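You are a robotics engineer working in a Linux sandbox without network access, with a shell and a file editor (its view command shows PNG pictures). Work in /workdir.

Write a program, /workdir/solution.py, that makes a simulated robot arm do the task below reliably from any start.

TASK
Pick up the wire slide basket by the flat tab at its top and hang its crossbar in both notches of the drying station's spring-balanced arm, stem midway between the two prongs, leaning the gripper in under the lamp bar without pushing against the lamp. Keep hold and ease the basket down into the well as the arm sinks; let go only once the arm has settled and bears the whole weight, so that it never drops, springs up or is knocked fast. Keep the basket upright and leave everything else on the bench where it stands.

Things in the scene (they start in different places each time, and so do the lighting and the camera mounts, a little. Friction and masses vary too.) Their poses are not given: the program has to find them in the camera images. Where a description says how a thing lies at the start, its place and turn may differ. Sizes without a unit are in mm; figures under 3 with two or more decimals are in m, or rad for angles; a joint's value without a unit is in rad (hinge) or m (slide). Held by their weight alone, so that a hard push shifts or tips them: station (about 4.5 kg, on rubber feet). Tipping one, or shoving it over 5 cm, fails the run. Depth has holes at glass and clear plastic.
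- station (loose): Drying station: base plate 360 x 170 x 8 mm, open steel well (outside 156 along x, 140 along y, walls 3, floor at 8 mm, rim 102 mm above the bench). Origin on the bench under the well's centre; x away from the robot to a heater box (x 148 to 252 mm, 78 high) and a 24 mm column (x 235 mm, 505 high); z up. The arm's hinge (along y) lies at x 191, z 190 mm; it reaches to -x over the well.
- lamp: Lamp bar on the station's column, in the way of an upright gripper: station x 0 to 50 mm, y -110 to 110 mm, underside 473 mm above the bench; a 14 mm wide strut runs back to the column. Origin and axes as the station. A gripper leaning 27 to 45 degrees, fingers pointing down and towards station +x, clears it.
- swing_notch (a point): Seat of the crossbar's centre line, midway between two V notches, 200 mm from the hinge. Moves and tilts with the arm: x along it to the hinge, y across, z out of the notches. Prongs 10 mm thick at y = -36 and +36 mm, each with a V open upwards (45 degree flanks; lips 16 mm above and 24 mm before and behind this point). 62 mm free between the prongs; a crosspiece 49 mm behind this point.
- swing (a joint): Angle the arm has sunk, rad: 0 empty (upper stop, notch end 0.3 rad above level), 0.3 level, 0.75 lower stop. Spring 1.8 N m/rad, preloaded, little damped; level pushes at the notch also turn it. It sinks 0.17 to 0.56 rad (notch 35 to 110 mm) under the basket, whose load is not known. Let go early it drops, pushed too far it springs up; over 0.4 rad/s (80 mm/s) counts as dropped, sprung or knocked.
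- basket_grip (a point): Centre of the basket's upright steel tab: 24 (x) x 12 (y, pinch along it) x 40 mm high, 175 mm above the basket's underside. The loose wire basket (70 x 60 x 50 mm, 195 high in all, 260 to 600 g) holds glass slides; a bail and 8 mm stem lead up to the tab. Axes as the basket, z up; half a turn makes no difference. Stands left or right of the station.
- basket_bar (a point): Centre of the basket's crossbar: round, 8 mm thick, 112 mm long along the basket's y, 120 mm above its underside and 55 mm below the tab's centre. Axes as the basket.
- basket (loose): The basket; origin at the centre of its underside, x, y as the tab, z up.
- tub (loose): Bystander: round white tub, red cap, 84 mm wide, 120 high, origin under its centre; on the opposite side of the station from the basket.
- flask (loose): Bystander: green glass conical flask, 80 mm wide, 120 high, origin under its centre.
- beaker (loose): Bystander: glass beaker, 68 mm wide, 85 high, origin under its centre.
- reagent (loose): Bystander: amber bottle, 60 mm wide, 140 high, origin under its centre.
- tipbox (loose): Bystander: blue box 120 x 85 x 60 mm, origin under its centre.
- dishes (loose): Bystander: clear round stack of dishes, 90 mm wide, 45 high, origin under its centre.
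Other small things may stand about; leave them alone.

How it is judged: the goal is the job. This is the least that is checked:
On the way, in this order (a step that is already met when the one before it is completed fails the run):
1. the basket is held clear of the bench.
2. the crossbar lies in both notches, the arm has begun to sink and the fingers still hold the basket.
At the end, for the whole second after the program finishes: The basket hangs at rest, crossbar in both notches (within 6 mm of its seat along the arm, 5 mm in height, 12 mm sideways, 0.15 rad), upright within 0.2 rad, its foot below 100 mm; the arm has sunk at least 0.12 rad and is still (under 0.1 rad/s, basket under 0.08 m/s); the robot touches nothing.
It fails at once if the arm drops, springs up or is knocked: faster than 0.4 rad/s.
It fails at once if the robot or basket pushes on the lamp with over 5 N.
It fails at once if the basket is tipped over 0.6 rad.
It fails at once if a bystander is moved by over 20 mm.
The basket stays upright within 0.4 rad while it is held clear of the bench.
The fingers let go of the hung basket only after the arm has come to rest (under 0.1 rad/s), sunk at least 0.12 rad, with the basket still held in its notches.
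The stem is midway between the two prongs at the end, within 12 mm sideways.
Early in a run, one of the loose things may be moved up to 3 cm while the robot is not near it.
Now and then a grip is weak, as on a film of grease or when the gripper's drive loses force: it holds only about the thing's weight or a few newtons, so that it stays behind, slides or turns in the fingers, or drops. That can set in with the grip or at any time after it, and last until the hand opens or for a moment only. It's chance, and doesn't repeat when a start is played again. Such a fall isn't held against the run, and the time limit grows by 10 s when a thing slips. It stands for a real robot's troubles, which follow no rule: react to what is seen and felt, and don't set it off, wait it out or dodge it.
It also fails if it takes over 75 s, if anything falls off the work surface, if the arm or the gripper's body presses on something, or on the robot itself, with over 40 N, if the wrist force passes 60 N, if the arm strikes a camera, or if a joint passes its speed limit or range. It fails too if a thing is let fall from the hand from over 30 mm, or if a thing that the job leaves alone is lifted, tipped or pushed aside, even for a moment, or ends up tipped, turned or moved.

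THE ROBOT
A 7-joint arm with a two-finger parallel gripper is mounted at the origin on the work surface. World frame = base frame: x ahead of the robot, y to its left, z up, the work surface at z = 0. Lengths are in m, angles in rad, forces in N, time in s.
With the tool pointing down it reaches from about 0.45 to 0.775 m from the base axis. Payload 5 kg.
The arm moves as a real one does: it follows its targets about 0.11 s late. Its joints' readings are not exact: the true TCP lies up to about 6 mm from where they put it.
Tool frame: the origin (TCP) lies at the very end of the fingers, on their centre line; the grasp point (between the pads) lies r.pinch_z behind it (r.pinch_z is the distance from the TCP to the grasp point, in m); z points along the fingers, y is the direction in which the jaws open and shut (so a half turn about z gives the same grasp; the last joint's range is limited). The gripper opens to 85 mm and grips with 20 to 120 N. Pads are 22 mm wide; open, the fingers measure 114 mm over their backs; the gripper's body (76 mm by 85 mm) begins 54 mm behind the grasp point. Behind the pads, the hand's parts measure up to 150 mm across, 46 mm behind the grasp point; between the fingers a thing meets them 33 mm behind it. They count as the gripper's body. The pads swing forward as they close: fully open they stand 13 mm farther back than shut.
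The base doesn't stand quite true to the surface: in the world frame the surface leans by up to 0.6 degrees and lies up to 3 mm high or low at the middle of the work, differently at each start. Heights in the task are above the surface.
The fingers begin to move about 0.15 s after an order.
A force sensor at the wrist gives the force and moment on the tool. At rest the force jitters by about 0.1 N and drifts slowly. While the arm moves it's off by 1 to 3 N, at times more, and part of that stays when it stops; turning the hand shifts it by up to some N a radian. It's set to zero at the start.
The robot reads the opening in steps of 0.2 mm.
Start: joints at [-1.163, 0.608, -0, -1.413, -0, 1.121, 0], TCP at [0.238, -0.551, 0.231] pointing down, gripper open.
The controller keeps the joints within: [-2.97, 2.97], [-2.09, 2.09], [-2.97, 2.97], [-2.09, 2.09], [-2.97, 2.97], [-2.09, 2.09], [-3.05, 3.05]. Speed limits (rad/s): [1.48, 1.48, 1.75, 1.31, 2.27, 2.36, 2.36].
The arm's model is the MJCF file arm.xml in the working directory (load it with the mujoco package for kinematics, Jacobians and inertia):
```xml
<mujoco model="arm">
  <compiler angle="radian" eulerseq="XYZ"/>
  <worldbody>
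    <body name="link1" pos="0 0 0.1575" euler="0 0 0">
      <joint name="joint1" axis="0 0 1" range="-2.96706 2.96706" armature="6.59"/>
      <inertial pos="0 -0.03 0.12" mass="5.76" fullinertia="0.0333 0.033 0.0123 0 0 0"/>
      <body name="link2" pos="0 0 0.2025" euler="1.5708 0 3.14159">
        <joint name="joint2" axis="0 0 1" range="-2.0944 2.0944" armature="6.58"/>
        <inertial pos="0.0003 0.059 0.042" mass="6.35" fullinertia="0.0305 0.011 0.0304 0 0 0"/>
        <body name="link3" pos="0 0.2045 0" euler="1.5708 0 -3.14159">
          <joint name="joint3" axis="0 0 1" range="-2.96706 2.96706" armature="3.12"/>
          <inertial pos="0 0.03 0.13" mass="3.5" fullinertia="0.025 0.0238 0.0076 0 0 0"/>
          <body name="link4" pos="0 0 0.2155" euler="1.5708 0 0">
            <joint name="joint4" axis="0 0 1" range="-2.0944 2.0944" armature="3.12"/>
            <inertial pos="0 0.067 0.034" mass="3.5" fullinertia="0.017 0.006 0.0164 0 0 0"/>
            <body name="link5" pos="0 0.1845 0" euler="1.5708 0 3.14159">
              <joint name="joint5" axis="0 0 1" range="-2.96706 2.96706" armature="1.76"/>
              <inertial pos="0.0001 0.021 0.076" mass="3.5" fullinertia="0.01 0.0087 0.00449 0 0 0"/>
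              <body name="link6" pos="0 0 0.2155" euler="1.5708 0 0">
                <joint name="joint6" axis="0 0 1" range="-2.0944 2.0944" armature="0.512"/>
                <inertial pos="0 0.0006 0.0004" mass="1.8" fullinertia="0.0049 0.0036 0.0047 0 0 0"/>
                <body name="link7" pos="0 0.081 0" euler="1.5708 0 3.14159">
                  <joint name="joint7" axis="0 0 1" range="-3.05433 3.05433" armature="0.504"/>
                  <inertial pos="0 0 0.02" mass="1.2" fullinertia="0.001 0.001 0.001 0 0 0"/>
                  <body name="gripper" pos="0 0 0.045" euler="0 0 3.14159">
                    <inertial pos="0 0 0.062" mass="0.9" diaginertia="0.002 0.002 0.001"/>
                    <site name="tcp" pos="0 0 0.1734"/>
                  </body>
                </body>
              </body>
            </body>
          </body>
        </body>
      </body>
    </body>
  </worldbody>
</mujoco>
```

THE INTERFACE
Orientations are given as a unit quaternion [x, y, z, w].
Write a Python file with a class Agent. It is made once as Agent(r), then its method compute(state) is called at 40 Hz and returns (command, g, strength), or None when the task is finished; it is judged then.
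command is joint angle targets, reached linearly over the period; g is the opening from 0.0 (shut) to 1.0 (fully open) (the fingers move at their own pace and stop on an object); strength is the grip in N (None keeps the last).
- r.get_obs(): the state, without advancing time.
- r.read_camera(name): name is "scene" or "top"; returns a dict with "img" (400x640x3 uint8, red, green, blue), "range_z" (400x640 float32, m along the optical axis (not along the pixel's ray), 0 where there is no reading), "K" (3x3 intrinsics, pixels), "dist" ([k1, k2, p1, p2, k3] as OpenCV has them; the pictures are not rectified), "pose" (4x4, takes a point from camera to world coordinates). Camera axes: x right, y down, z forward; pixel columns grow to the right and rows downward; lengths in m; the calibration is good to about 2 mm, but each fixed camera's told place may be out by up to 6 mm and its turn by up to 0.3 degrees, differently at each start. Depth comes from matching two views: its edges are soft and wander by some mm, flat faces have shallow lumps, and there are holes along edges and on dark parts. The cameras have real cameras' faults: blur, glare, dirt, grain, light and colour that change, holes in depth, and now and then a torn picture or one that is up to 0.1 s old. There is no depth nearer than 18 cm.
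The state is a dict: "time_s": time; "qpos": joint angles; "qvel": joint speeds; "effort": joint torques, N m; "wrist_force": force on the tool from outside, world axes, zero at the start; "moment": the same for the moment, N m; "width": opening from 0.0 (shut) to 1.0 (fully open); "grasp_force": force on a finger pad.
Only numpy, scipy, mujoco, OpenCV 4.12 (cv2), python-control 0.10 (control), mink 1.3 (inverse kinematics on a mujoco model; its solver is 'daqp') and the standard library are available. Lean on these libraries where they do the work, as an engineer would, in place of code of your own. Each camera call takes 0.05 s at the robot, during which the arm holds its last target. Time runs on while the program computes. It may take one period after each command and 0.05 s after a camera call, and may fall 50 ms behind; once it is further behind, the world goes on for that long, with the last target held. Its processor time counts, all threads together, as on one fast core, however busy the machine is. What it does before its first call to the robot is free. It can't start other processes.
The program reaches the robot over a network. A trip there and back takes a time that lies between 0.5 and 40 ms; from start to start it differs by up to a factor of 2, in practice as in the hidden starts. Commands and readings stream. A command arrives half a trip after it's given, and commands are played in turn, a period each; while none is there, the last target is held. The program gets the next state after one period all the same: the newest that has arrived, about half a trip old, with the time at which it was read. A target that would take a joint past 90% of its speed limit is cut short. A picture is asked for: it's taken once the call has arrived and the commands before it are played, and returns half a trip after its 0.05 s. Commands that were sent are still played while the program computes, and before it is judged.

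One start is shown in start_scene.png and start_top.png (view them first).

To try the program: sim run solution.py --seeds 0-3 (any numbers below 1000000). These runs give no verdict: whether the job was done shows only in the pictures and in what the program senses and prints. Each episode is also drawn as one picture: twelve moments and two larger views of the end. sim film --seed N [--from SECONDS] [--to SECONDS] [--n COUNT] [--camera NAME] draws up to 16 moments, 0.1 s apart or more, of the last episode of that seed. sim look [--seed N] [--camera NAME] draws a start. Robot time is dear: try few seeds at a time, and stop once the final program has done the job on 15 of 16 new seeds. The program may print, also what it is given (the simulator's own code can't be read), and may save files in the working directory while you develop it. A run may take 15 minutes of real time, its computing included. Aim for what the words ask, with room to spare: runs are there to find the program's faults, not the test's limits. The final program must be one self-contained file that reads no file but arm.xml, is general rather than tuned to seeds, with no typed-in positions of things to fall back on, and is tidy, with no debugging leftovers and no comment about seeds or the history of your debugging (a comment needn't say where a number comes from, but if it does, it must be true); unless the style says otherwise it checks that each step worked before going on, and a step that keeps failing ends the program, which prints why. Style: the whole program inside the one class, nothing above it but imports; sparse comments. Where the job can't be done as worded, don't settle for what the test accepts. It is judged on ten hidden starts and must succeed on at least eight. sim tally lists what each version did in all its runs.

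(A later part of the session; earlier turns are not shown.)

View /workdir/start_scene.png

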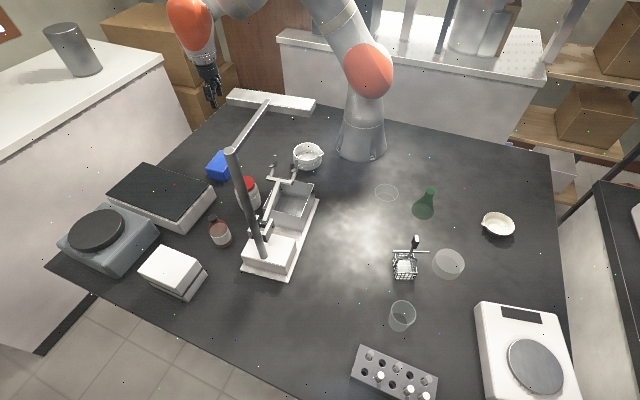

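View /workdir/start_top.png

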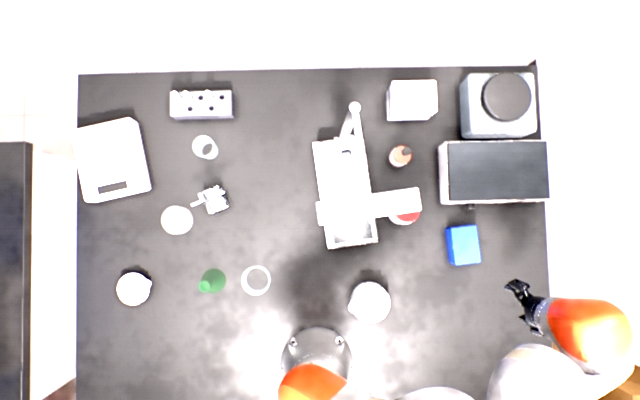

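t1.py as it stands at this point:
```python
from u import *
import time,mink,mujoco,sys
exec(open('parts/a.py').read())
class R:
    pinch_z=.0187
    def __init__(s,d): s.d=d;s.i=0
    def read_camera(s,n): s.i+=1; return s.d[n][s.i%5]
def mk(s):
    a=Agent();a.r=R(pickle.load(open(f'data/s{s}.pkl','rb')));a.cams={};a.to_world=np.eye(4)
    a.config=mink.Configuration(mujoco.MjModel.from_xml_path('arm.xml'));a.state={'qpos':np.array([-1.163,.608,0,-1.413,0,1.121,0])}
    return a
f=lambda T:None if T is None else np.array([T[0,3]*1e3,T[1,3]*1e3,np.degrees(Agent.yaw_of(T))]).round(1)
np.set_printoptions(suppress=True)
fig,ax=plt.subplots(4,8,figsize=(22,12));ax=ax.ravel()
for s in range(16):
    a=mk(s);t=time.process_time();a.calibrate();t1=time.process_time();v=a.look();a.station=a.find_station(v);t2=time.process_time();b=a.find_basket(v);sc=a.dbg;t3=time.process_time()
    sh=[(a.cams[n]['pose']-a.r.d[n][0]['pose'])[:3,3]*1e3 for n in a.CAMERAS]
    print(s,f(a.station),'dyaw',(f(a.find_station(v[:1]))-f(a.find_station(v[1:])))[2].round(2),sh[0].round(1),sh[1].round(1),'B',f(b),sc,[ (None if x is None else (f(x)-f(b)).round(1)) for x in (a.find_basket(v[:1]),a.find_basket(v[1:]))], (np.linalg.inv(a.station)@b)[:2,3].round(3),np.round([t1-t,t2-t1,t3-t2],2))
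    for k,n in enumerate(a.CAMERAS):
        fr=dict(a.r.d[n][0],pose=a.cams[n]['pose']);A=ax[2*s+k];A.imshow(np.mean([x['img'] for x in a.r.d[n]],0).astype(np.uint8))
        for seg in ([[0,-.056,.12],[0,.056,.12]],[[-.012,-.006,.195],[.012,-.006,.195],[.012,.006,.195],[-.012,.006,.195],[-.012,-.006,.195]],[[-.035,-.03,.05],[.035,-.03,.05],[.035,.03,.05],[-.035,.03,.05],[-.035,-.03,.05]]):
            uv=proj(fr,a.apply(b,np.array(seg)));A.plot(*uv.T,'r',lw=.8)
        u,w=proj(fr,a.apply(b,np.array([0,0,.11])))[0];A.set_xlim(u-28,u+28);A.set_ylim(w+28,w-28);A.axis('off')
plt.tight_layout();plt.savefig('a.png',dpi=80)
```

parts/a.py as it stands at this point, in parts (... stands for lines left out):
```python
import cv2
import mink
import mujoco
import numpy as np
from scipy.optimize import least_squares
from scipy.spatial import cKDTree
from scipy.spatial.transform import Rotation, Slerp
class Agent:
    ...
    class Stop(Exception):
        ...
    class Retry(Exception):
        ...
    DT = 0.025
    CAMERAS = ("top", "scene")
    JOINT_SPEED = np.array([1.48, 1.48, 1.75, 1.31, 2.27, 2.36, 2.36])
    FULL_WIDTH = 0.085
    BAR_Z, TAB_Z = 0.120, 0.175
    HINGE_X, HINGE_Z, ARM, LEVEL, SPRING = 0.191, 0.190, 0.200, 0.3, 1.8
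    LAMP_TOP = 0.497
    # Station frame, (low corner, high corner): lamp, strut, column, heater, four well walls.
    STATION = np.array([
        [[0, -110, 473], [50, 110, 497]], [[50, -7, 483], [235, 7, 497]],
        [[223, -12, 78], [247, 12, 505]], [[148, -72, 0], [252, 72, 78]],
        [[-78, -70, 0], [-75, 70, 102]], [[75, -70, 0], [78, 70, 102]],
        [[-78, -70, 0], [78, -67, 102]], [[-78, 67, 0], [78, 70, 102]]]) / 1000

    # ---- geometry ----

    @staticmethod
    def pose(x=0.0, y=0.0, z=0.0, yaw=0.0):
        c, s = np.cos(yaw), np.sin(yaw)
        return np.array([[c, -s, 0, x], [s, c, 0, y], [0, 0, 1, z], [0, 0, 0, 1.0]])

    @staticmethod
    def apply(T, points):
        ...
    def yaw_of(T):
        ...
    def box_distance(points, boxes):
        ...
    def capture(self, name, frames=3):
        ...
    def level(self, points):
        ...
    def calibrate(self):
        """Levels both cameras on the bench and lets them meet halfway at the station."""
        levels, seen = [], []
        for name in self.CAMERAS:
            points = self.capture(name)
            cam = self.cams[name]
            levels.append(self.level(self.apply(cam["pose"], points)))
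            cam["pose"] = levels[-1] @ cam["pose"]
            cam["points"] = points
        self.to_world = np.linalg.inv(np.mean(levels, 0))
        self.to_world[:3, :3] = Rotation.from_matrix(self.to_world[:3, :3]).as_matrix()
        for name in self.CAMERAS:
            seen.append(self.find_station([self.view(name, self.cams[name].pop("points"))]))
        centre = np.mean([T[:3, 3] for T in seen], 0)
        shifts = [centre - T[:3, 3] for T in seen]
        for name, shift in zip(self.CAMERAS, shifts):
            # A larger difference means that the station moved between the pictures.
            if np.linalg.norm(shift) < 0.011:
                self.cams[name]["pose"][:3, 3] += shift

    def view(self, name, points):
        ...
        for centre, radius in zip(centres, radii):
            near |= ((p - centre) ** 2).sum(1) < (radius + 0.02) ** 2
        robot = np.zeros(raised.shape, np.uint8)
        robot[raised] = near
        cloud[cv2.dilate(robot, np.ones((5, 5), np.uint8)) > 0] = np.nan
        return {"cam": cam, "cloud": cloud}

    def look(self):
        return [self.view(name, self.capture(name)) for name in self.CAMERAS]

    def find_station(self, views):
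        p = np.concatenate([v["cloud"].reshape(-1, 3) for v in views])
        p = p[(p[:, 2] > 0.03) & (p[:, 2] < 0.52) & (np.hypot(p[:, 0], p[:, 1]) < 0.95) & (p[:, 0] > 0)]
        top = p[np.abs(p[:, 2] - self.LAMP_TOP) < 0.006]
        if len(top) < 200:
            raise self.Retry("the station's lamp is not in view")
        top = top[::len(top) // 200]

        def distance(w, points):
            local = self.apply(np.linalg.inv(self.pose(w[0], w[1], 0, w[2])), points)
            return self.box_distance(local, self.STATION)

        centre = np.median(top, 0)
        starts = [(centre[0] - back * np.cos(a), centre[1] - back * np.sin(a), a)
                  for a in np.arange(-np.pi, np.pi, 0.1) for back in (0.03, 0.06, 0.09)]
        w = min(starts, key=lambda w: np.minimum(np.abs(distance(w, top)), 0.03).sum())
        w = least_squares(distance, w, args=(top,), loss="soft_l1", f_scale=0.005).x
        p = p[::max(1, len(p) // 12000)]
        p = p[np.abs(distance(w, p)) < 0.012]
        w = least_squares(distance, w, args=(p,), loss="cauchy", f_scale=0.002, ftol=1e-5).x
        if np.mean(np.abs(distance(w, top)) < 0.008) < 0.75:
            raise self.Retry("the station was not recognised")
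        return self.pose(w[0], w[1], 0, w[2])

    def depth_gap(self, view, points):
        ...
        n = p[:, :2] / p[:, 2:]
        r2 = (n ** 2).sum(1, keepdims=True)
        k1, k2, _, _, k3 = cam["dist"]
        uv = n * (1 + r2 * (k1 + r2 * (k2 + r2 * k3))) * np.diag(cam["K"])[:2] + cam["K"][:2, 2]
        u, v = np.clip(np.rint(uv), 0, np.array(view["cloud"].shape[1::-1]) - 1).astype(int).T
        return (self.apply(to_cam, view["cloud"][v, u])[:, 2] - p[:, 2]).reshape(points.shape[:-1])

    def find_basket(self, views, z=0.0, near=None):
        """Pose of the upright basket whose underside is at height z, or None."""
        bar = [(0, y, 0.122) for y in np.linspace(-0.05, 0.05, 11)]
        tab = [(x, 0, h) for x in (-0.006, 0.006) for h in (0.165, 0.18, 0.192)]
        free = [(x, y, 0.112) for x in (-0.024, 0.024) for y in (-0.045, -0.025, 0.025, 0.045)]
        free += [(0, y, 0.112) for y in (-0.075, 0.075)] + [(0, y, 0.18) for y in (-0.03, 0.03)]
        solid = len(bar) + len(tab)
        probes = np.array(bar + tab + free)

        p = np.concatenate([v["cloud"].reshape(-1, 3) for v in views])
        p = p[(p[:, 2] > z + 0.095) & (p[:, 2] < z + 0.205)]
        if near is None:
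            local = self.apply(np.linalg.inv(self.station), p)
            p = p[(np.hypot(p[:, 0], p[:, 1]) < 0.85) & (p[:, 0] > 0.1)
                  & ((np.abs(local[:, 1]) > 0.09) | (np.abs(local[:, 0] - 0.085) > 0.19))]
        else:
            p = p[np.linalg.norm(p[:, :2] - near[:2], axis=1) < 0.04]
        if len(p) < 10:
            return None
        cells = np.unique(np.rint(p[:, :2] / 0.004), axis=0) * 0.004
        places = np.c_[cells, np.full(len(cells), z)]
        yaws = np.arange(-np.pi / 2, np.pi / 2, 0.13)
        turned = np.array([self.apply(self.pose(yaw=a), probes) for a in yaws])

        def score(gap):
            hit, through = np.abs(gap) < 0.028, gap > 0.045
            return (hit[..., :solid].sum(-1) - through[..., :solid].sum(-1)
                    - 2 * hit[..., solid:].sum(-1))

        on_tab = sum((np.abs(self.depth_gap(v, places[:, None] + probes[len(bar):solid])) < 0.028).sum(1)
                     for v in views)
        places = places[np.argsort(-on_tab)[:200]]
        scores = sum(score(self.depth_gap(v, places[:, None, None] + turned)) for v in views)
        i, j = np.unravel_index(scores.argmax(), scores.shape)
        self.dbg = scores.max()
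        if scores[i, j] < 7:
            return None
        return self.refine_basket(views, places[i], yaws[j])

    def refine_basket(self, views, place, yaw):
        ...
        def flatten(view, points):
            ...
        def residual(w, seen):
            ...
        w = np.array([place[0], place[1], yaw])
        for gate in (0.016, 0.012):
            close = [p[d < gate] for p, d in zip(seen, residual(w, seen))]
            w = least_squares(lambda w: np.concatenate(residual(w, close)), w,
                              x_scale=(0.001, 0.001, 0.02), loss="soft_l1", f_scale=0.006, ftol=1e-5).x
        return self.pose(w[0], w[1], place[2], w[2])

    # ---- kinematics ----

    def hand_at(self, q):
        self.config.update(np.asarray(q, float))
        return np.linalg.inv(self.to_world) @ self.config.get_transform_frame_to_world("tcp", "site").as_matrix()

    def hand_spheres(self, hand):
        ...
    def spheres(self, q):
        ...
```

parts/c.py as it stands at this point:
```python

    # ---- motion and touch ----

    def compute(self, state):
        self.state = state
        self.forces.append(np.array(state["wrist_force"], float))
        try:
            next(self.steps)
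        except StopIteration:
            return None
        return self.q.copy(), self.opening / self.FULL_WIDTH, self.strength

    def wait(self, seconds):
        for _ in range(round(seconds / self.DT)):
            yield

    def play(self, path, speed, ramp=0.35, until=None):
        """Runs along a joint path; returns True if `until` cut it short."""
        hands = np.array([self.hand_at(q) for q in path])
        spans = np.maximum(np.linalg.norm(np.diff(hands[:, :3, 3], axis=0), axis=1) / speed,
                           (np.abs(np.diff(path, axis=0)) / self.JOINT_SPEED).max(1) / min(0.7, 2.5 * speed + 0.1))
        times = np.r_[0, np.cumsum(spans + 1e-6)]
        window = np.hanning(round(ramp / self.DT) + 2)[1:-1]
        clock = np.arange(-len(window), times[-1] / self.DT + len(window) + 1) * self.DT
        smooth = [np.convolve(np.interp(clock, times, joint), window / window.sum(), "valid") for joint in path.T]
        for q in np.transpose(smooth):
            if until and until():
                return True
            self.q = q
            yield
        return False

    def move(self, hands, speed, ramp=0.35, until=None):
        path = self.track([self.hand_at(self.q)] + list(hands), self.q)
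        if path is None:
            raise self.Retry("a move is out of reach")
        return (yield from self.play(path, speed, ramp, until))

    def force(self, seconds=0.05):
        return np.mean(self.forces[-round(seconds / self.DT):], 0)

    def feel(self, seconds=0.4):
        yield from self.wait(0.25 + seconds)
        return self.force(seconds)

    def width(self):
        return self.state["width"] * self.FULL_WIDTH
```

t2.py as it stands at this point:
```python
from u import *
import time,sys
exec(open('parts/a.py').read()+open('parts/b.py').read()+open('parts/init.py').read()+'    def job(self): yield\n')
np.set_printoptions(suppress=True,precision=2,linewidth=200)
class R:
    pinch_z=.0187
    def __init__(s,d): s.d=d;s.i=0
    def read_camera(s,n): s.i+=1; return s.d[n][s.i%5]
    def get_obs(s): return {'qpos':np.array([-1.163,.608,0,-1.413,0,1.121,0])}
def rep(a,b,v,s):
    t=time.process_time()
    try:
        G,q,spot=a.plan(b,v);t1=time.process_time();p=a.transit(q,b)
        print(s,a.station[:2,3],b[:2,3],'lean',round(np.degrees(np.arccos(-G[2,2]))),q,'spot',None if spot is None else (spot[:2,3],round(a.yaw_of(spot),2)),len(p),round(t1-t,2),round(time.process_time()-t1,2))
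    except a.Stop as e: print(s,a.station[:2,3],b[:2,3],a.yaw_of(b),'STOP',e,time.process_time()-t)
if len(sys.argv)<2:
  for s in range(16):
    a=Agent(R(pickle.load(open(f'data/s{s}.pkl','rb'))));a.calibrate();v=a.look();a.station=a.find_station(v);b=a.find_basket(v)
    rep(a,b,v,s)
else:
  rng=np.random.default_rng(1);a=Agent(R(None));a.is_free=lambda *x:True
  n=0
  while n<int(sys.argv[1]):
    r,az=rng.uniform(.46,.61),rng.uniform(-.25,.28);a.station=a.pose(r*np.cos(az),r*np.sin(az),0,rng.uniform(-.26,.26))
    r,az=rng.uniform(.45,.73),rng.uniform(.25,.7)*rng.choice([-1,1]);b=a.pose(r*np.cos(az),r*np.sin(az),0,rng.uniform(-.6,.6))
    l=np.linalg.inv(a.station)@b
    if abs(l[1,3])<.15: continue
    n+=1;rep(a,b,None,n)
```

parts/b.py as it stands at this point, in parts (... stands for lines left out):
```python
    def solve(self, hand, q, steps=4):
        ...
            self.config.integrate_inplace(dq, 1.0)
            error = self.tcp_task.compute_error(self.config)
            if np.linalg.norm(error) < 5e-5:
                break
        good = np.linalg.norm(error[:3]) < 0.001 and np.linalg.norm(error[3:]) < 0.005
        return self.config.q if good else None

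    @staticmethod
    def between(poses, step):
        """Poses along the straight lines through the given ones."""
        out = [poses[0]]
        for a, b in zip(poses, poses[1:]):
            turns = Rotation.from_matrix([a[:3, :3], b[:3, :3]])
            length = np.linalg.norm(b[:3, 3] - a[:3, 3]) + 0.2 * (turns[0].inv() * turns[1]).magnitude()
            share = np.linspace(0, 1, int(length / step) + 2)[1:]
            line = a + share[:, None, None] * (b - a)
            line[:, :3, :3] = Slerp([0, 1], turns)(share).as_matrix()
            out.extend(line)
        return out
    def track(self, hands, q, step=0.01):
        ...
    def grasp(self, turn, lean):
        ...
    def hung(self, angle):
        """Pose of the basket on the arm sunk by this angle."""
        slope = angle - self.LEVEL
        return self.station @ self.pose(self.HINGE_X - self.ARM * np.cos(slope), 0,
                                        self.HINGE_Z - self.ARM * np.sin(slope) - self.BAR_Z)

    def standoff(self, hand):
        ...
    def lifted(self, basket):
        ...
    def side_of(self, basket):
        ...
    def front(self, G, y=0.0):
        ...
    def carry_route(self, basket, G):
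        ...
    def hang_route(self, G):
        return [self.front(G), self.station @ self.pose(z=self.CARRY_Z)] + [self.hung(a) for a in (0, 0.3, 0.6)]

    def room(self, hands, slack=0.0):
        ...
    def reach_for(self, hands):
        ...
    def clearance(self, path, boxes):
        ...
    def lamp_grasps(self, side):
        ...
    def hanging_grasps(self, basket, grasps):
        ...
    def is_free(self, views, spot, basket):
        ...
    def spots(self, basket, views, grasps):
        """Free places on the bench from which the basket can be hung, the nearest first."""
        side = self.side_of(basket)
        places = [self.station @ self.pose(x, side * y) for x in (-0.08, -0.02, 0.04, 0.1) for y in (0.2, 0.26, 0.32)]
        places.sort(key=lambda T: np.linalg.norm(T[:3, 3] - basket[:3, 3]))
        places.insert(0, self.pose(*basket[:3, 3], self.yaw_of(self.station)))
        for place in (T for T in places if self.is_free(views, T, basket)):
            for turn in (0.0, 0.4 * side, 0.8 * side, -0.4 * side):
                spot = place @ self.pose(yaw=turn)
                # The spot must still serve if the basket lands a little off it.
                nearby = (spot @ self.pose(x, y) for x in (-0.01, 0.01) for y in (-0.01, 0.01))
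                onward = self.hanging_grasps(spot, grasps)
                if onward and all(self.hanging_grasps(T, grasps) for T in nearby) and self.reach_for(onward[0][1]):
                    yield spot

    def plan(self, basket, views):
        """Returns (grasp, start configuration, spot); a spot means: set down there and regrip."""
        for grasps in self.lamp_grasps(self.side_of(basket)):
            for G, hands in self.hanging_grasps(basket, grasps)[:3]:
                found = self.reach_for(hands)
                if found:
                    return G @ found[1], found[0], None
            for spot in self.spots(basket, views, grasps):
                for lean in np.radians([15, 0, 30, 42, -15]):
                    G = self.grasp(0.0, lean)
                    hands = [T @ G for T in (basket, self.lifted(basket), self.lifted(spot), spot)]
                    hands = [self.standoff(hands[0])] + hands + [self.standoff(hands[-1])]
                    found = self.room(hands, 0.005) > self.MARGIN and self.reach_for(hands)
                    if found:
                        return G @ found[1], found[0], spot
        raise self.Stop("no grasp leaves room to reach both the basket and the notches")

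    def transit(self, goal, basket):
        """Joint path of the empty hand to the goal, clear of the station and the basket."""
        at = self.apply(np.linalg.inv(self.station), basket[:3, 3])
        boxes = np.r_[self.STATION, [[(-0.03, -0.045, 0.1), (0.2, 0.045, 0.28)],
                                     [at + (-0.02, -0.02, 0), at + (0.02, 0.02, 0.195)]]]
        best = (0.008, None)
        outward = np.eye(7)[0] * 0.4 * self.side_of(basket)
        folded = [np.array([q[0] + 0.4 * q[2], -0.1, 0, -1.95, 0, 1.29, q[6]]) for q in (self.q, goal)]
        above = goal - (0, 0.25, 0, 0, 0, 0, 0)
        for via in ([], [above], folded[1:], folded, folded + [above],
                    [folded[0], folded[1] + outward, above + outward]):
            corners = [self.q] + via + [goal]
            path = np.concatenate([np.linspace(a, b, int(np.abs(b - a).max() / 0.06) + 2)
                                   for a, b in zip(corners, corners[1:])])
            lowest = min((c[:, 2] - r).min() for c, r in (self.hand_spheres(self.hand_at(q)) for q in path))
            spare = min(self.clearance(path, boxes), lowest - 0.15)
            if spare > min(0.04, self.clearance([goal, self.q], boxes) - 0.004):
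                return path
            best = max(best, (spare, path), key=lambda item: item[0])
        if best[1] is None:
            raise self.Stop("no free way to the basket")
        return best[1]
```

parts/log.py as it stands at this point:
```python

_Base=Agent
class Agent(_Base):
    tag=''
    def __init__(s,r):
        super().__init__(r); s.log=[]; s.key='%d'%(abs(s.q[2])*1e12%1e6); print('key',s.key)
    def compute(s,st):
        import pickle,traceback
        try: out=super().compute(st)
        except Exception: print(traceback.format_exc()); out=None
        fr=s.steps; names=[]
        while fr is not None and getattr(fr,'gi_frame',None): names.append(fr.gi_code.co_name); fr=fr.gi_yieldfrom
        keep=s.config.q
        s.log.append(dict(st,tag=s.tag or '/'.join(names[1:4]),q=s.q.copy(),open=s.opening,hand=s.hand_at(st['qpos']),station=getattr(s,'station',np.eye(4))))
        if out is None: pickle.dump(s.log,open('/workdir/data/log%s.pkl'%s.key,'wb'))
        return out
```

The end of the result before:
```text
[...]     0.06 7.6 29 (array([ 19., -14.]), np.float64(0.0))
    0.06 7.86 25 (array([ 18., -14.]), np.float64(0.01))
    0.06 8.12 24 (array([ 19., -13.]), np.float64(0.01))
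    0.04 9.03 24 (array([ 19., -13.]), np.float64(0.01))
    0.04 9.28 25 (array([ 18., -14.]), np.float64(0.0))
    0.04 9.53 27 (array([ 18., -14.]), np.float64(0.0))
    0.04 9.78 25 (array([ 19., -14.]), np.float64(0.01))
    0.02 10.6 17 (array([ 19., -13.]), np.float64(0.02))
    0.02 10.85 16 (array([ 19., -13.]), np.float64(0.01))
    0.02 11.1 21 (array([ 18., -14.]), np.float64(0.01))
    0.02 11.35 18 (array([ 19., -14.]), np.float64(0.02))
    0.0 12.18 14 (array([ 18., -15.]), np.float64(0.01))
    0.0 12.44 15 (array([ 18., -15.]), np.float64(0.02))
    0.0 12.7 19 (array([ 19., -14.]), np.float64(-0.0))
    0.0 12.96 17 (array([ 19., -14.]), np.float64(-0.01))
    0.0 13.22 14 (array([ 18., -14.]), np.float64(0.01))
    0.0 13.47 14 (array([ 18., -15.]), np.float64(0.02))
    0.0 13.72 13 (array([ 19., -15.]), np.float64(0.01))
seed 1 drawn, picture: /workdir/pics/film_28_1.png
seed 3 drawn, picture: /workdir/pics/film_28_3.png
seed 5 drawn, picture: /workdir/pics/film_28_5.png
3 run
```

```bash
cd /workdir; python - <<'E'
s=open('parts/a.py').read()
a=s.index('    def find_basket'); b=s.index('    # ---- kinematics')
s=s[:a]+'''    def likeness(self, views, poses):
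        """For each pose: basket points seen in place, less those seen through or crowded."""
        solid = [(0, y, 0.122) for y in np.linspace(-0.05, 0.05, 11)]
        solid += [(x, 0, z) for x in (-0.006, 0.006) for z in (0.165, 0.18, 0.192)]
        free = [(x, y, 0.112) for x in (-0.024, 0.024) for y in (-0.045, -0.025, 0.025, 0.045)]
        free += [(0, y, 0.112) for y in (-0.075, 0.075)] + [(0, y, 0.18) for y in (-0.03, 0.03)]
        probes = np.array(solid + free) @ poses[:, :3, :3].transpose(0, 2, 1) + poses[:, None, :3, 3]
        gaps = np.array([self.depth_gap(v, probes) for v in views])
        hit, through, n = np.abs(gaps) < 0.028, gaps > 0.045, len(solid)
        return hit[..., :n].sum((0, 2)) - through[..., :n].sum((0, 2)) - 2 * hit[..., n:].sum((0, 2))

    def find_basket(self, views):
        """Pose of the basket standing anywhere on the bench, or None."""
        p = np.concatenate([v["cloud"].reshape(-1, 3) for v in views])
        p = p[(p[:, 2] > 0.095) & (p[:, 2] < 0.205) & (np.hypot(p[:, 0], p[:, 1]) < 0.85) & (p[:, 0] > 0.1)]
        local = self.apply(np.linalg.inv(self.station), p)
        p = p[(np.abs(local[:, 1]) > 0.09) | (np.abs(local[:, 0] - 0.085) > 0.19)]
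        if len(p) < 10:
            return None
        places = np.unique(np.rint(p * (250, 250, 0)), axis=0) / 250
        tab = places[:, None] + np.linspace((0, 0, 0.16), (0, 0, 0.192), 5)
        on_tab = sum((np.abs(self.depth_gap(v, tab)) < 0.028).sum(1) for v in views)
        poses = np.array([self.pose(*place, yaw) for place in places[np.argsort(-on_tab)[:200]]
                          for yaw in np.arange(-np.pi / 2, np.pi / 2, 0.13)])
        return self.best_fit(views, poses, 8, (0, 0, 100))

    def find_near(self, views, basket, radius, trust=(0, 0, 100)):
        """Pose of the basket within the radius of where it is thought to be, or None."""
        steps = np.arange(-radius, radius + 0.001, 0.004)
        poses = np.array([basket @ self.pose(x, y, 0, yaw) for x in steps for y in steps
                          for yaw in (0, -0.12, 0.12, -0.24, 0.24)])
        return self.best_fit(views, poses, 4, trust, basket)

    def best_fit(self, views, poses, enough, trust, expected=None):
        """Takes the likeliest pose and centres the basket's skeleton in its blurred outline.

        Depth counts for little; `trust` weighs the expected x, y and z against the pictures.
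        """
        scores = self.likeness(views, poses)
        self.dbg = scores.max()
        if scores.max() < enough:
            return None
        start = poses[scores.argmax()]
        place = start[:3, 3]
        expected = place if expected is None else expected[:3, 3]
        skeleton = np.concatenate(
            [np.linspace((0, -0.053, 0.12), (0, 0.053, 0.12), 107), np.linspace((0, 0, 0.09), (0, 0, 0.16), 70)]
            + [np.linspace((0, y, 0.07), (0, 0, 0.09), 35) for y in (-0.029, 0.029)]
            + [np.linspace((x, 0, 0.16), (x, 0, 0.191), 32) for x in np.linspace(-0.006, 0.006, 9)])

        def flatten(view, points):
            to_cam = np.linalg.inv(view["cam"]["pose"])
            p = self.apply(to_cam, points)
            return np.c_[p[:, :2] / p[:, 2:] * self.apply(to_cam, place + (0, 0, 0.15))[2], 0.12 * p[:, 2]]

        def misses(w, seen):
            model = self.apply(self.pose(*w), skeleton)
            return [cKDTree(flatten(v, model)).query(p)[0] for v, p in zip(views, seen)]

        def residual(w, seen):
            return np.r_[np.concatenate(misses(w, seen)), np.tile(w[:3] - expected, 9) * np.tile(trust, 9) / 3]

        seen = []
        for v in views:
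            p = v["cloud"].reshape(-1, 3) - place
            keep = (p[:, 2] > 0.092) & (p[:, 2] < 0.21) & (np.hypot(p[:, 0], p[:, 1]) < 0.08)
            p = p[keep] + place
            p = p[self.box_distance(self.apply(np.linalg.inv(self.station), p), self.SWING) > 0] if self.loaded is False else p
            # Thin parts blend with what lies behind them and read too deep.
            seen.append(flatten(v, p) - (0, 0, 0.12 * 0.008))
        w = np.r_[place, self.yaw_of(start)]
        for gate in (0.016, 0.012):
            close = [p[d < gate] for p, d in zip(seen, misses(w, seen))]
            w = least_squares(residual, w, args=(close,), x_scale=(0.001, 0.001, 0.001, 0.02),
                              loss="soft_l1", f_scale=0.006, ftol=1e-5).x
        return self.pose(*w)

'''+s[b:]
s=s.replace("""            p = p[keep] + place
            p = p[self.box_distance(self.apply(np.linalg.inv(self.station), p), self.SWING) > 0] if self.loaded is False else p
""","").replace("seen.append(flatten(v, p) - (0","seen.append(flatten(v, p[keep] + place) - (0")
s=s.replace("np.tile(w[:3] - expected, 9) * np.tile(trust, 9) / 3]","np.tile((w[:3] - expected) * trust / 3, 9)]")
s=s.replace('''    def look(self):
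        return [self.view(name, self.capture(name)) for name in self.CAMERAS]
''','''    def look(self):
        """Pictures from both cameras; also follows the station, should it have moved."""
        views = [self.view(name, self.capture(name)) for name in self.CAMERAS]
        station = self.find_station(views)
        if station is not None:
            corners = self.STATION.reshape(-1, 3)
            if np.abs(self.apply(station, corners) - self.apply(self.station, corners)).max() > 0.004:
                self.station = station
        return views
''')
s=s.replace('''        centre = np.mean([T[:3, 3] for T in seen], 0)
        shifts = [centre - T[:3, 3] for T in seen]
        for name, shift in zip(self.CAMERAS, shifts):
            # A larger difference means that the station moved between the pictures.
            if np.linalg.norm(shift) < 0.011:
                self.cams[name]["pose"][:3, 3] += shift
''','''        if any(T is None for T in seen):
            raise self.Retry("the station was not seen by both cameras")
        centre = np.mean([T[:3, 3] for T in seen], 0)
        for name, T in zip(self.CAMERAS, seen):
            self.cams[name]["pose"][:3, 3] += centre - T[:3, 3]
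        self.station = self.pose(*centre, np.mean([self.yaw_of(T) for T in seen]))
''')
s=s.replace('''        levels, seen = [], []
''','''        self.cams, levels, seen = {}, [], []
''')
s=s.replace('''            raise self.Retry("the station's lamp is not in view")''','''            return None''')
s=s.replace('''            raise self.Retry("the station was not recognised")''','''            return None''')
s=s.replace('''        w = min(starts,''','''        if self.station is not None:
            starts.append((*self.station[:2, 3], self.yaw_of(self.station)))
        w = min(starts,''')
s=s.replace('''    def find_station(self, views):
''','''    def find_station(self, views):
        """Pose of the station, from its lamp and then from all its fixed parts, or None."""
''')
s=s.replace('''    # ---- geometry ----
''','''    CARRY_Z, FRONT_X, MARGIN = 0.158, -0.055, 0.013
    GRIP = 80.0

    def __init__(self, r):
        self.r = r
        model = mujoco.MjModel.from_xml_path("arm.xml")
        self.config = mink.Configuration(model)
        self.tcp_task = mink.FrameTask("tcp", "site", 1.0, 0.3, lm_damping=0.05)
        self.limits = [mink.ConfigurationLimit(model, min_distance_from_limits=0.007)]
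        self.cams, self.to_world, self.station = {}, np.eye(4), None
        self.state = r.get_obs()
        self.q = np.array(self.state["qpos"], float)
        self.opening = self.FULL_WIDTH
        self.wrenches = []
        self.holding = False
        self.G = None
        self.way_back = []
        self.steps = self.job()

    def compute(self, state):
        self.state = state
        self.wrenches.append(np.r_[state["wrist_force"], state["moment"]])
        try:
            next(self.steps)
        except StopIteration:
            return None
        return self.q.copy(), self.opening / self.FULL_WIDTH, self.GRIP

    # ---- geometry ----
''').replace("/ 1000\n\n    CARRY","/ 1000\n    CARRY")
open('parts/a.py','w').write(s)

s=open('parts/b.py').read()
a=s.index("            for spot in self.spots("); b=s.index("        raise self.Stop(\"no grasp leaves")
s=s[:a]+'''            for spot in self.spots(basket, views, grasps) if movers else ():
                for G in movers:
                    hands = [T @ G for T in (basket, self.lifted(basket), self.lifted(spot), spot)]
                    hands = [self.standoff(hands[0])] + hands + [self.standoff(hands[-1])]
                    found = self.room(hands, 0.005) > self.MARGIN and self.reach_for(hands)
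                    if found:
                        return G @ found[1], found[0], spot
'''+s[b:]
s=s.replace('''        for grasps in self.lamp_grasps(self.side_of(basket)):
''','''        side = self.side_of(basket)
        movers = [self.grasp(0.0, lean) for lean in np.radians([15, 0, 30, 42, -15])]
        movers += [self.grasp(-side * np.pi / 2, lean) for lean in np.radians([30, 45])]
        movers = [G for G in movers if self.room([basket @ G, self.lifted(basket) @ G], 0.005) > self.MARGIN]
        for grasps in self.lamp_grasps(side):
''')
s=s.replace("self.station @ self.pose(z=self.CARRY_Z)] + [self.hung","self.station @ self.pose(-0.005, 0, self.CARRY_Z)] + [self.hung")
s=s.replace('''        """Pose of the basket on the arm sunk by this angle."""
        slope = angle - self.LEVEL
        return self.station @ self.pose(self.HINGE_X - self.ARM * np.cos(slope), 0,
                                        self.HINGE_Z - self.ARM * np.sin(slope) - self.BAR_Z)
''','''        """Pose of the basket on the arm sunk by this angle; below zero, straight above the notches."""
        slope = max(angle, 0) - self.LEVEL
        height = self.HINGE_Z - self.ARM * (np.sin(slope) + min(angle, 0))
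        return self.station @ self.pose(self.HINGE_X - self.ARM * np.cos(slope), 0, height - self.BAR_Z)
''')
open('parts/b.py','w').write(s)
E
cat > parts/c.py <<'E'

    # ---- motion and touch ----

    def tick(self):
        yield
        if self.holding and self.width() < 0.006:
            self.holding = False
            raise self.Retry("the basket slipped out of the fingers")

    def wait(self, seconds):
        for _ in range(round(seconds / self.DT)):
            yield from self.tick()

    def play(self, path, speed, ramp=0.35, until=None):
        """Runs along a joint path; returns True if `until` cut it short."""
        points = np.array([self.hand_at(q)[:3, 3] for q in path])
        turns = (np.abs(np.diff(path, axis=0)) / self.JOINT_SPEED).max(1) / min(0.65, 2.5 * speed + 0.1)
        spans = np.maximum(np.linalg.norm(np.diff(points, axis=0), axis=1) / speed, turns)
        times = np.r_[0, np.cumsum(spans + 1e-6)]
        window = np.hanning(round(ramp / self.DT) + 2)[1:-1]
        clock = np.arange(1 - len(window), times[-1] / self.DT + len(window)) * self.DT
        smooth = [np.convolve(np.interp(clock, times, joint), window / window.sum(), "valid") for joint in path.T]
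        for q in np.transpose(smooth):
            if until and until():
                return True
            self.q = q
            yield from self.tick()
        return False

    def move(self, hands, speed, ramp=0.35, until=None):
        path = self.track([self.hand_at(self.q)] + list(hands), self.q)
        if path is None:
            raise self.Retry("a move is out of reach")
        return (yield from self.play(path, speed, ramp, until))

    def carry(self, baskets, speed, ramp=0.35, until=None):
        return (yield from self.move([T @ self.G for T in baskets], speed, ramp, until))

    def width(self):
        return self.state["width"] * self.FULL_WIDTH

    def wrench(self, seconds=0.075):
        """Recent mean force, in the station's axes, and moment, in the tool's."""
        mean = np.mean(self.wrenches[-round(seconds / self.DT):], 0)
        return np.r_[mean[:3] @ self.station[:3, :3], mean[3:] @ self.hand_at(self.state["qpos"])[:3, :3]]

    def feel(self, seconds):
        yield from self.wait(0.25 + seconds)
        return self.wrench(seconds)

    def pushed(self, zero, limit):
        return lambda: np.linalg.norm((self.wrench() - zero)[:3]) > limit

    def fingers(self, start, end, speed):
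        for self.opening in np.linspace(start, end, int(abs(end - start) / speed / self.DT) + 2):
            yield from self.tick()

    def close(self, speed):
        """Pinches the tab and checks its width and the strength of the grip."""
        tab = 0.012 + 0.012 * abs(self.G[0, 1])
        yield from self.fingers(self.opening, tab + 0.025, 0.1)
        yield from self.fingers(self.opening, tab - 0.003, speed)
        self.opening = 0.0
        yield from self.wait(0.4)
        if abs(self.width() - tab) > 0.004:
            raise self.Retry("the fingers missed the tab")
        if self.state["grasp_force"] < self.GRIP / 2:
            raise self.Retry("the grip is weak")
        self.holding = True

    def let_go(self, speed):
        """Eases the grip off before opening, so that no strain is let out with a jolt."""
        self.holding, width = False, self.width()
        yield from self.fingers(width, width + 0.004, speed)
        yield from self.fingers(self.opening, width + 0.035, 0.06)
        yield from self.wait(0.25)
        if self.width() < width + 0.02:
            raise self.Stop("the fingers did not open")

    # ---- the job ----
    # The force sensor's bias depends on the way the arm last moved, so each reading that goes
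    # into the weight balance is taken at rest after a slow descent.

    def approach(self, basket):
        """Puts the open fingers round the tab; returns the basket's pose and the empty reading."""
        self.opening, doubted = self.FULL_WIDTH, None
        for _ in range(3):
            yield from self.wait(0.2)
            basket = self.find_near(self.look(), basket, 0.04)
            if basket is None:
                raise self.Retry("the basket is no longer where it was")
            hand, zero = basket @ self.G, self.wrench()
            if self.room([self.standoff(hand), hand, self.lifted(basket) @ self.G], 0.009) < 0.003:
                raise self.Retry("the basket has moved out of this grasp's reach")
            above = self.pose(z=0.012) @ hand
            blocked = yield from self.move([self.standoff(hand), above], 0.1, until=self.pushed(zero, 6))
            blocked = blocked or (yield from self.move([hand], 0.02, 0.2, self.pushed(zero, 4)))
            if not blocked:
                empty = yield from self.feel(0.8)
                seen = self.find_near(self.look(), basket, 0.036)
                confirmed = doubted is not None and np.linalg.norm((doubted - basket)[:3, 3]) < 0.004
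                if seen is None or confirmed or np.linalg.norm((seen - basket)[:3, 3]) < 0.006:
                    return basket, empty
                doubted = basket
            print("The basket is not where the fingers expected it; looking again.")
            yield from self.move([self.standoff(self.hand_at(self.q))], 0.12)
        raise self.Retry("the fingers could not be put round the tab")

    def pick(self, basket):
        """Grips the basket, lifts it just clear of the bench and weighs it."""
        basket, self.empty = yield from self.approach(basket)
        yield from self.close(0.035)
        self.way_back = [basket]
        yield from self.carry([self.pose(z=0.03) @ basket], 0.05)
        yield from self.carry([self.pose(z=0.02) @ basket], 0.02, 0.2)
        self.loaded = yield from self.feel(0.8)
        self.weight = (self.empty - self.loaded)[2]
        if not 2.1 < self.weight < 6.5:
            raise self.Retry(f"a weight of {self.weight:.1f} N is not the basket's")
        self.sight_held(self.pose(z=0.02) @ basket, 0.024, (1, 1, 100))
        return basket

    def sight_held(self, expected, radius, trust):
        """Corrects the grasp by where the cameras see the held basket."""
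        seen = self.find_near(self.look(), expected, radius, trust)
        print('sight', None if seen is None else ((np.linalg.inv(expected) @ seen)[:3, 3] * 1e3).round(1), self.dbg)  # DEV
        if seen is None:
            return
        offset = (np.linalg.inv(expected) @ seen)[:3, 3]
        # Across the jaws the offset is only the error between arm and cameras.
        if np.linalg.norm(np.cross(offset, self.G[:3, 1])) > 0.009:
            raise self.Retry("the tab has shifted between the pads")
        self.G = self.pose(*-offset) @ self.G

    def set_down(self, spot):
        """Lowers the basket until the bench bears it, lets go and stands off."""
        low = self.pose(z=0.04) @ spot
        if self.hand_at(self.q)[2, 3] > (low @ self.G)[2, 3]:
            yield from self.carry([low], 0.15, 0.4)
        zero = yield from self.feel(0.1)
        landed = yield from self.carry([self.pose(z=-0.004) @ spot], 0.02, 0.2,
                                       lambda: (self.wrench(0.05) - zero)[2] > 1.5)
        if not landed and (self.empty - self.wrench())[2] > 2.0:
            landed = yield from self.carry([self.pose(z=-0.012) @ spot], 0.01, 0.2, self.pushed(zero, 1.5))
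            if not landed:
                raise self.Stop("the basket did not touch down")
        self.way_back = []
        yield from self.let_go(0.02)
        self.opening = self.FULL_WIDTH
        yield from self.move([self.standoff(self.hand_at(self.q))], 0.12)

    def steady(self, reading):
        """Whether the hand bears the basket just as it did when it was weighed."""
        return np.linalg.norm((reading - self.loaded)[3:]) < 0.06

    def enter(self):
        """Threads the crossbar over the lips while the bail passes under the prongs.

        The gap for this is about 12 mm high, so other heights are tried after a touch.
        Returns the reading just above the notches.
        """
        for lift in (0.0, 0.006, -0.006, 0.012):
            route = [self.station @ self.pose(x, 0, z + lift - self.BAR_Z) for x, z in (
                (-0.032, 0.278), (-0.013, 0.277), (-0.002, 0.272), (-0.002, 0.264))]
            zero = self.wrench(0.2)
            touched = yield from self.carry(route[:1], 0.04, until=self.pushed(zero, 3))
            touched = touched or (yield from self.carry(route[1:2], 0.01, 0.2, self.pushed(zero, 1.8)))
            inside = not touched
            touched = touched or (yield from self.carry(route[2:], 0.018, 0.2, self.pushed(zero, 1.8)))
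            if not touched:
                reading = yield from self.feel(0.8)
                print('hover', (reading - self.loaded).round(3))  # DEV
                if self.steady(reading):
                    self.G = self.pose(z=lift) @ self.G
                    return reading
            print("The basket touched a prong; backing out.")
            yield from self.carry([route[1]] * inside + [self.station @ self.pose(x=-0.012) @ np.linalg.inv(self.station) @ route[0]], 0.02, 0.2)
            yield from self.wait(0.3)
        raise self.Retry("no way in between the prongs")

    def ride(self, rate, free):
        """One period of following the arm's arc, giving way to level forces."""
        force = (self.wrench(0.125) - free)[:3]
        if np.linalg.norm(force[:2]) > 8 or force[2] > 3 or self.angle > 0.68 or np.abs(self.shift).max() > 0.016:
            raise self.Retry("the basket is not riding on the arm as it should")
        excess = force[:2] - np.clip(force[:2], -0.1, 0.1)
        self.shift += np.clip(excess * (0.0012, 0.0008), -0.003, 0.003) * self.DT
        self.angle += rate * self.DT
        q = self.solve(self.hung(self.angle) @ self.pose(*self.shift) @ self.G, self.q)
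        if q is None:
            raise self.Retry("the sinking arm is out of reach")
        self.q = q
        yield from self.tick()

    def ride_by(self, angle, free):
        steps = int(abs(angle) / 0.07 / self.DT) + 10
        window = np.hanning(steps + 2)[1:-1]
        for share in window / window.sum():
            yield from self.ride(angle * share / self.DT, free)

    def sink(self, free):
        """Lowers the basket until the wrist reads nearly what an empty hand would."""
        rate = 0.0
        while True:
            borne = (free - self.wrench(0.25))[2]
            if borne < 0.25:
                return
            wanted = min(0.075 if self.angle < 0.04 else 0.15, 1.5 * borne * self.ARM / self.SPRING)
            rate = min(wanted, rate + 0.3 * self.DT)
            yield from self.ride(rate, free)

    def settle(self, free):
        """Trims the height until the arm is at rest and bears the whole weight."""
        for _ in range(7):
            for _ in range(40):
                yield from self.ride(0.0, free)
            left = self.wrench(0.75) - free
            print('left', left.round(2), round(self.angle, 3), (self.shift * 1e3).round(1))  # DEV
            if abs(left[2]) < 0.07 and np.abs(left[:2]).max() < 0.35:
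                break
            step = -left[2] * self.ARM / self.SPRING
            if step < -0.007:
                yield from self.ride_by(step - 0.03, free)
                step = 0.03
            if step > 0.004:
                yield from self.ride_by(step, free)
        if abs(left[2]) > 0.15 or np.abs(left[:2]).max() > 1.0:
            raise self.Retry("the arm did not take over the weight")
        if self.angle < 0.08 or np.linalg.norm(left[3:]) > 0.25:
            raise self.Retry("the crossbar is not lying in both notches")

    def hang(self, basket):
        route = self.carry_route(basket, self.G)
        if self.room([T @ self.G for T in route + self.hang_route(self.G)], 0.009) < 0.002:
            raise self.Retry("things have moved and this grasp has no room left")
        self.way_back = route[:-1]
        yield from self.carry(route[1:], 0.18, 0.6)
        self.way_back = route
        reading = yield from self.feel(0.2)
        print('front', round(self.weight, 2), (reading - self.loaded).round(3))  # DEV
        if not self.steady(reading):
            raise self.Retry("the basket has turned or slid in the fingers")
        self.sight_held(route[-1], 0.02, (4, 2, 4))
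        hover = yield from self.enter()
        self.angle, self.shift = -0.075, np.array([-0.002, 0.0])
        free = np.r_[hover[:2], hover[2] + self.weight, (hover - self.loaded + self.empty)[3:]]
        yield from self.sink(free)
        yield from self.settle(free)
        yield from self.release()

    def release(self):
        before = self.wrench(0.75)  # DEV
        yield from self.let_go(0.002)
        after = yield from self.feel(0.8)  # DEV
        print('RESIDUAL', (before - after).round(2))  # DEV
        yield from self.move([self.pose(z=0.035) @ self.hand_at(self.q) @ self.pose(z=-0.035)], 0.05)
        yield from self.wait(2.5)

    def find_hanging(self, views):
        """(arm angle, sideways offset) of the basket hanging in the notches, or None."""
        poses = np.array([self.hung(a) @ self.pose(y=y) for a in np.arange(0.08, 0.66, 0.015)
                          for y in np.arange(-0.024, 0.025, 0.004)])
        seen = self.best_fit(views, poses, 3, (8, 0, 0))
        if seen is None:
            return None
        _, y, z = self.apply(np.linalg.inv(self.station), seen[:3, 3])
        return self.LEVEL + np.arcsin((self.HINGE_Z - self.BAR_Z - z) / self.ARM), y

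    def reseat(self, angle, y):
        """Takes hold of a basket that fell into the notches, to centre and settle it."""
        self.opening = self.FULL_WIDTH
        hand = self.hung(angle) @ self.pose(y=y) @ self.G
        yield from self.carry(self.hang_route(self.G)[:1], 0.15)
        self.way_back = self.carry_route(self.home, self.G)
        yield from self.move([self.pose(z=0.035) @ hand @ self.pose(z=-0.035), self.pose(z=0.012) @ hand], 0.06)
        yield from self.move([hand], 0.02, 0.2)
        free = yield from self.feel(0.8)
        yield from self.close(0.008)
        self.angle, self.shift = angle, np.zeros(2)
        yield from self.carry([self.hung(angle)], 0.005)
        yield from self.settle(free)
        yield from self.release()

    def recover(self):
        """Backs out the way it came and, if it still has the basket, sets it down again."""
        way_back, sunk = self.way_back[::-1], self.angle is not None
        if self.holding and sunk:
            arc = [self.hung(a) @ self.pose(*self.shift) for a in np.arange(self.angle, -0.1, -0.05)]
            yield from self.carry(arc + [self.station @ self.pose(-0.013, 0, self.CARRY_Z)], 0.025)
        self.angle = None
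        if self.holding:
            if len(way_back) > 1:
                if np.linalg.norm((self.hand_at(self.q) - way_back[0] @ self.G)[:3, 3]) < 0.07:
                    yield from self.carry(way_back[:1], 0.025)
                yield from self.carry(way_back[:-1], 0.18, 0.6)
            yield from self.set_down(way_back[-1])
        elif self.G is not None:
            self.opening = self.FULL_WIDTH
            yield from self.wait(0.5)
            hand = self.hand_at(self.q)
            if hand[2, 3] < 0.22 or sunk:
                yield from self.move([self.pose(z=0.05) @ hand @ self.pose(z=-0.035)], 0.08)
            yield from self.carry(way_back[:-1], 0.2, 0.5)
            self.way_back = []
            yield from self.wait(0.5)

    def attempt(self):
        """One go at the job; returns True once the basket hangs."""
        if self.station is None:
            self.calibrate()
        views = self.look()
        basket = self.find_basket(views)
        if basket is None:
            hanging = self.find_hanging(views) if self.home is not None else None
            if hanging:
                yield from self.reseat(*hanging)
                return True
            yield from self.play(np.linspace(self.q, self.folded(self.q), 30), 0.5, 0.5)
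            yield from self.wait(0.3)
            views = self.look()
            basket = self.find_basket(views)
            if basket is None:
                raise self.Stop("no upright basket is to be seen")
        self.G, start, spot = self.plan(basket, views)
        print('plan', round(np.degrees(np.arccos(-self.G[2, 2]))), spot is not None, basket[:2, 3].round(3), self.station[:2, 3].round(3), self.state['time_s'])  # DEV
        yield from self.play(self.transit(start, basket), 0.6, 0.5)
        self.home = yield from self.pick(basket)
        if spot is None:
            yield from self.hang(self.home)
            return True
        self.way_back = [self.home, self.lifted(self.home)]
        yield from self.carry([self.lifted(self.home), self.lifted(spot)], 0.2, 0.5)
        self.way_back = [spot]
        yield from self.set_down(spot)
        return False

    def job(self):
        failed = False
        try:
            for _ in range(8):
                try:
                    if failed:
                        yield from self.recover()
                    failed = False
                    if (yield from self.attempt()):
                        break
                except self.Retry as reason:
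                    print(f"{self.state['time_s']:.1f} s: {reason}; trying again.")
                    failed = True
            else:
                raise self.Stop("too many attempts failed")
            hanging = self.find_hanging(self.look())
            if hanging:
                print(f"Done: arm sunk {hanging[0]:.2f} rad, stem {1000 * hanging[1]:+.0f} mm from the middle.")
            else:
                print("Let go with the arm bearing the weight, but the cameras cannot confirm it.")
            print(self.dbg)  # DEV
        except self.Stop as reason:
            print(f"Giving up: {reason}.")
E
python - <<'E'
s=open('/workdir/parts/a.py').read()
s=s.replace("        self.G = None\n","        self.G = self.home = self.angle = None\n")
open('/workdir/parts/a.py','w').write(s)
s=open('/workdir/parts/b.py').read()
s=s.replace("        folded = [np.array([q[0] + 0.4 * q[2], -0.1, 0, -1.95, 0, 1.29, q[6]]) for q in (self.q, goal)]","        folded = [self.folded(self.q), self.folded(goal)]")
s=s.replace("    def transit(",'''    @staticmethod
    def folded(q):
        """The arm drawn in over its base, hand down, facing the same way."""
        return np.array([q[0] + 0.4 * q[2], -0.1, 0, -1.95, 0, 1.29, q[6]])

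    def transit(''')
open('/workdir/parts/b.py','w').write(s)
s=open('/workdir/parts/log.py').read()
s=s.replace("station=getattr(s,'station',np.eye(4))","station=s.station if s.station is not None else np.eye(4)").replace("names[1:4]","[n for n in names[2:5] if n not in('tick','play','move')]")
open('/workdir/parts/log.py','w').write(s)
E
cat parts/{a,b,c,log}.py > dev.py; sim run dev.py --seeds 0-3
```

```text
seed 0: ran (49.42 s, 1.84 s of it while the program computed)
  peaks (forces smoothed over 0.04 s; joint_speed as a share of its limit): {'wrist_N': 6.34, 'joint_speed': 0.55}
  printed:
    key 464311
    plan 66 False [ 0.505 -0.226] [0.487 0.043] 0.0
    The basket is not where the fingers expected it; looking again.
    sight [-3.6 -0.4 -0. ] 5
    front 5.04 [ 0.339 -0.304 -0.028  0.02   0.    -0.   ]
    sight [ 2.3 -2.   0.9] 15
    hover [ 0.754 -0.695  0.14   0.052 -0.006 -0.008]
    left [-0.05 -0.13 -0.13  0.12  0.06  0.07] 0.425 [-0.  -0.2]
    left [-0.03  0.05  0.11  0.13  0.01  0.07] 0.44 [-0.  -0.2]
    left [-0.01 -0.18 -0.18  0.13  0.03  0.07] 0.427 [-0.1 -0.3]
    left [ 0.04  0.02 -0.01  0.15 -0.    0.07] 0.447 [-0.1 -0.2]
    RESIDUAL [-0.01 -0.05  0.17  0.16 -0.01  0.07]
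    Done: arm sunk 0.44 rad, stem +0 mm from the middle.
    25
seed 1: ran (45.93 s, 1.97 s of it while the program computed)
  peaks (forces smoothed over 0.04 s; joint_speed as a share of its limit): {'wrist_N': 6.53, 'joint_speed': 0.47}
  printed:
    key 829671
    plan 29 False [ 0.628 -0.28 ] [0.574 0.024] 0.0
    The basket is not where the fingers expected it; looking again.
    sight [ 0.3  5.9 -0. ] 6
    front 5.14 [-0.079  0.46   0.091  0.007 -0.008 -0.015]
    sight [ 1.7 -0.3 -0.4] 9
    hover [-0.144  0.65   0.233  0.002 -0.002 -0.021]
    left [-0.01  0.03 -0.19 -0.03 -0.   -0.12] 0.447 [-1.4 -0.1]
    left [-0.04  0.12  0.05 -0.   -0.01 -0.12] 0.467 [-1.4 -0.1]
    RESIDUAL [-0.03  0.25  0.04 -0.01 -0.01 -0.13]
    Done: arm sunk 0.45 rad, stem -1 mm from the middle.
    22
seed 2: stopped at 55.30 s: the force at the wrist passed 60 N (55.3 s, 1.18 s of it while the program computed)
  peaks (forces smoothed over 0.04 s; joint_speed as a share of its limit): {'wrist_N': 60.16, 'joint_speed': 0.6}
  printed:
    key 29336
    plan 26 False [ 0.51  -0.164] [0.558 0.067] 0.0
    sight None 2
    front 5.54 [-0.165  0.05   0.046  0.001 -0.001  0.006]
    sight [ 1.4 -0.2  0.1] 10
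    hover [-0.087  0.14   0.027  0.001  0.001  0.004]
    left [-0.1   0.18  0.15  0.06  0.01  0.02] 0.493 [ 1.2 -0.2]
    left [ 0.03  0.09 -0.12  0.04  0.05  0.03] 0.476 [ 1.1 -0.2]
    left [-0.07  0.19 -0.11  0.03  0.01  0.03] 0.49 [ 1.2 -0.1]
    left [-0.07  0.19  0.18  0.01  0.04  0.02] 0.502 [ 1.2 -0.1]
    left [ 0.03  0.12 -0.2   0.03  0.01  0.02] 0.482 [ 1.2 -0.1]
    left [-0.05  0.09  0.14  0.    0.01  0.02] 0.504 [ 1.2 -0.1]
    left [-0.02  0.06 -0.2   0.05  0.03  0.02] 0.488 [ 1.2 -0.2]
    41.1 s: the arm did not take over the weight; trying again.
seed 3: ran (49.73 s, 1.98 s of it while the program computed)
  peaks (forces smoothed over 0.04 s; joint_speed as a share of its limit): {'wrist_N': 7.06, 'joint_speed': 0.52}
  printed:
    key 812735
    plan 66 False [ 0.492 -0.224] [0.471 0.004] 0.0
    The basket is not where the fingers expected it; looking again.
    sight [ 0.2 -0.3 -0. ] 10
    front 5.44 [-0.     0.257 -0.253 -0.    -0.006  0.001]
    sight [ 0.  -1.5 -0.8] 11
    hover [ 0.112  0.172 -0.104  0.002 -0.003  0.   ]
    left [-0.08  0.12  0.09  0.21  0.04  0.07] 0.468 [0.7 0. ]
    left [-0.02 -0.09 -0.12  0.18  0.07  0.07] 0.459 [0.7 0. ]
    left [0.04 0.01 0.13 0.22 0.05 0.07] 0.472 [0.7 0. ]
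    left [-0.06  0.06  0.    0.18  0.05  0.07] 0.457 [ 0.7 -0. ]
    RESIDUAL [ 0.06 -0.06 -0.43  0.18  0.05  0.07]
    Done: arm sunk 0.50 rad, stem +1 mm from the middle.
    25
seed 0 drawn, picture: /workdir/pics/film_32_0.png
seed 1 drawn, picture: /workdir/pics/film_32_1.png
seed 2 drawn, picture: /workdir/pics/film_32_2.png
seed 3 drawn, picture: /workdir/pics/film_32_3.png
4 run
```

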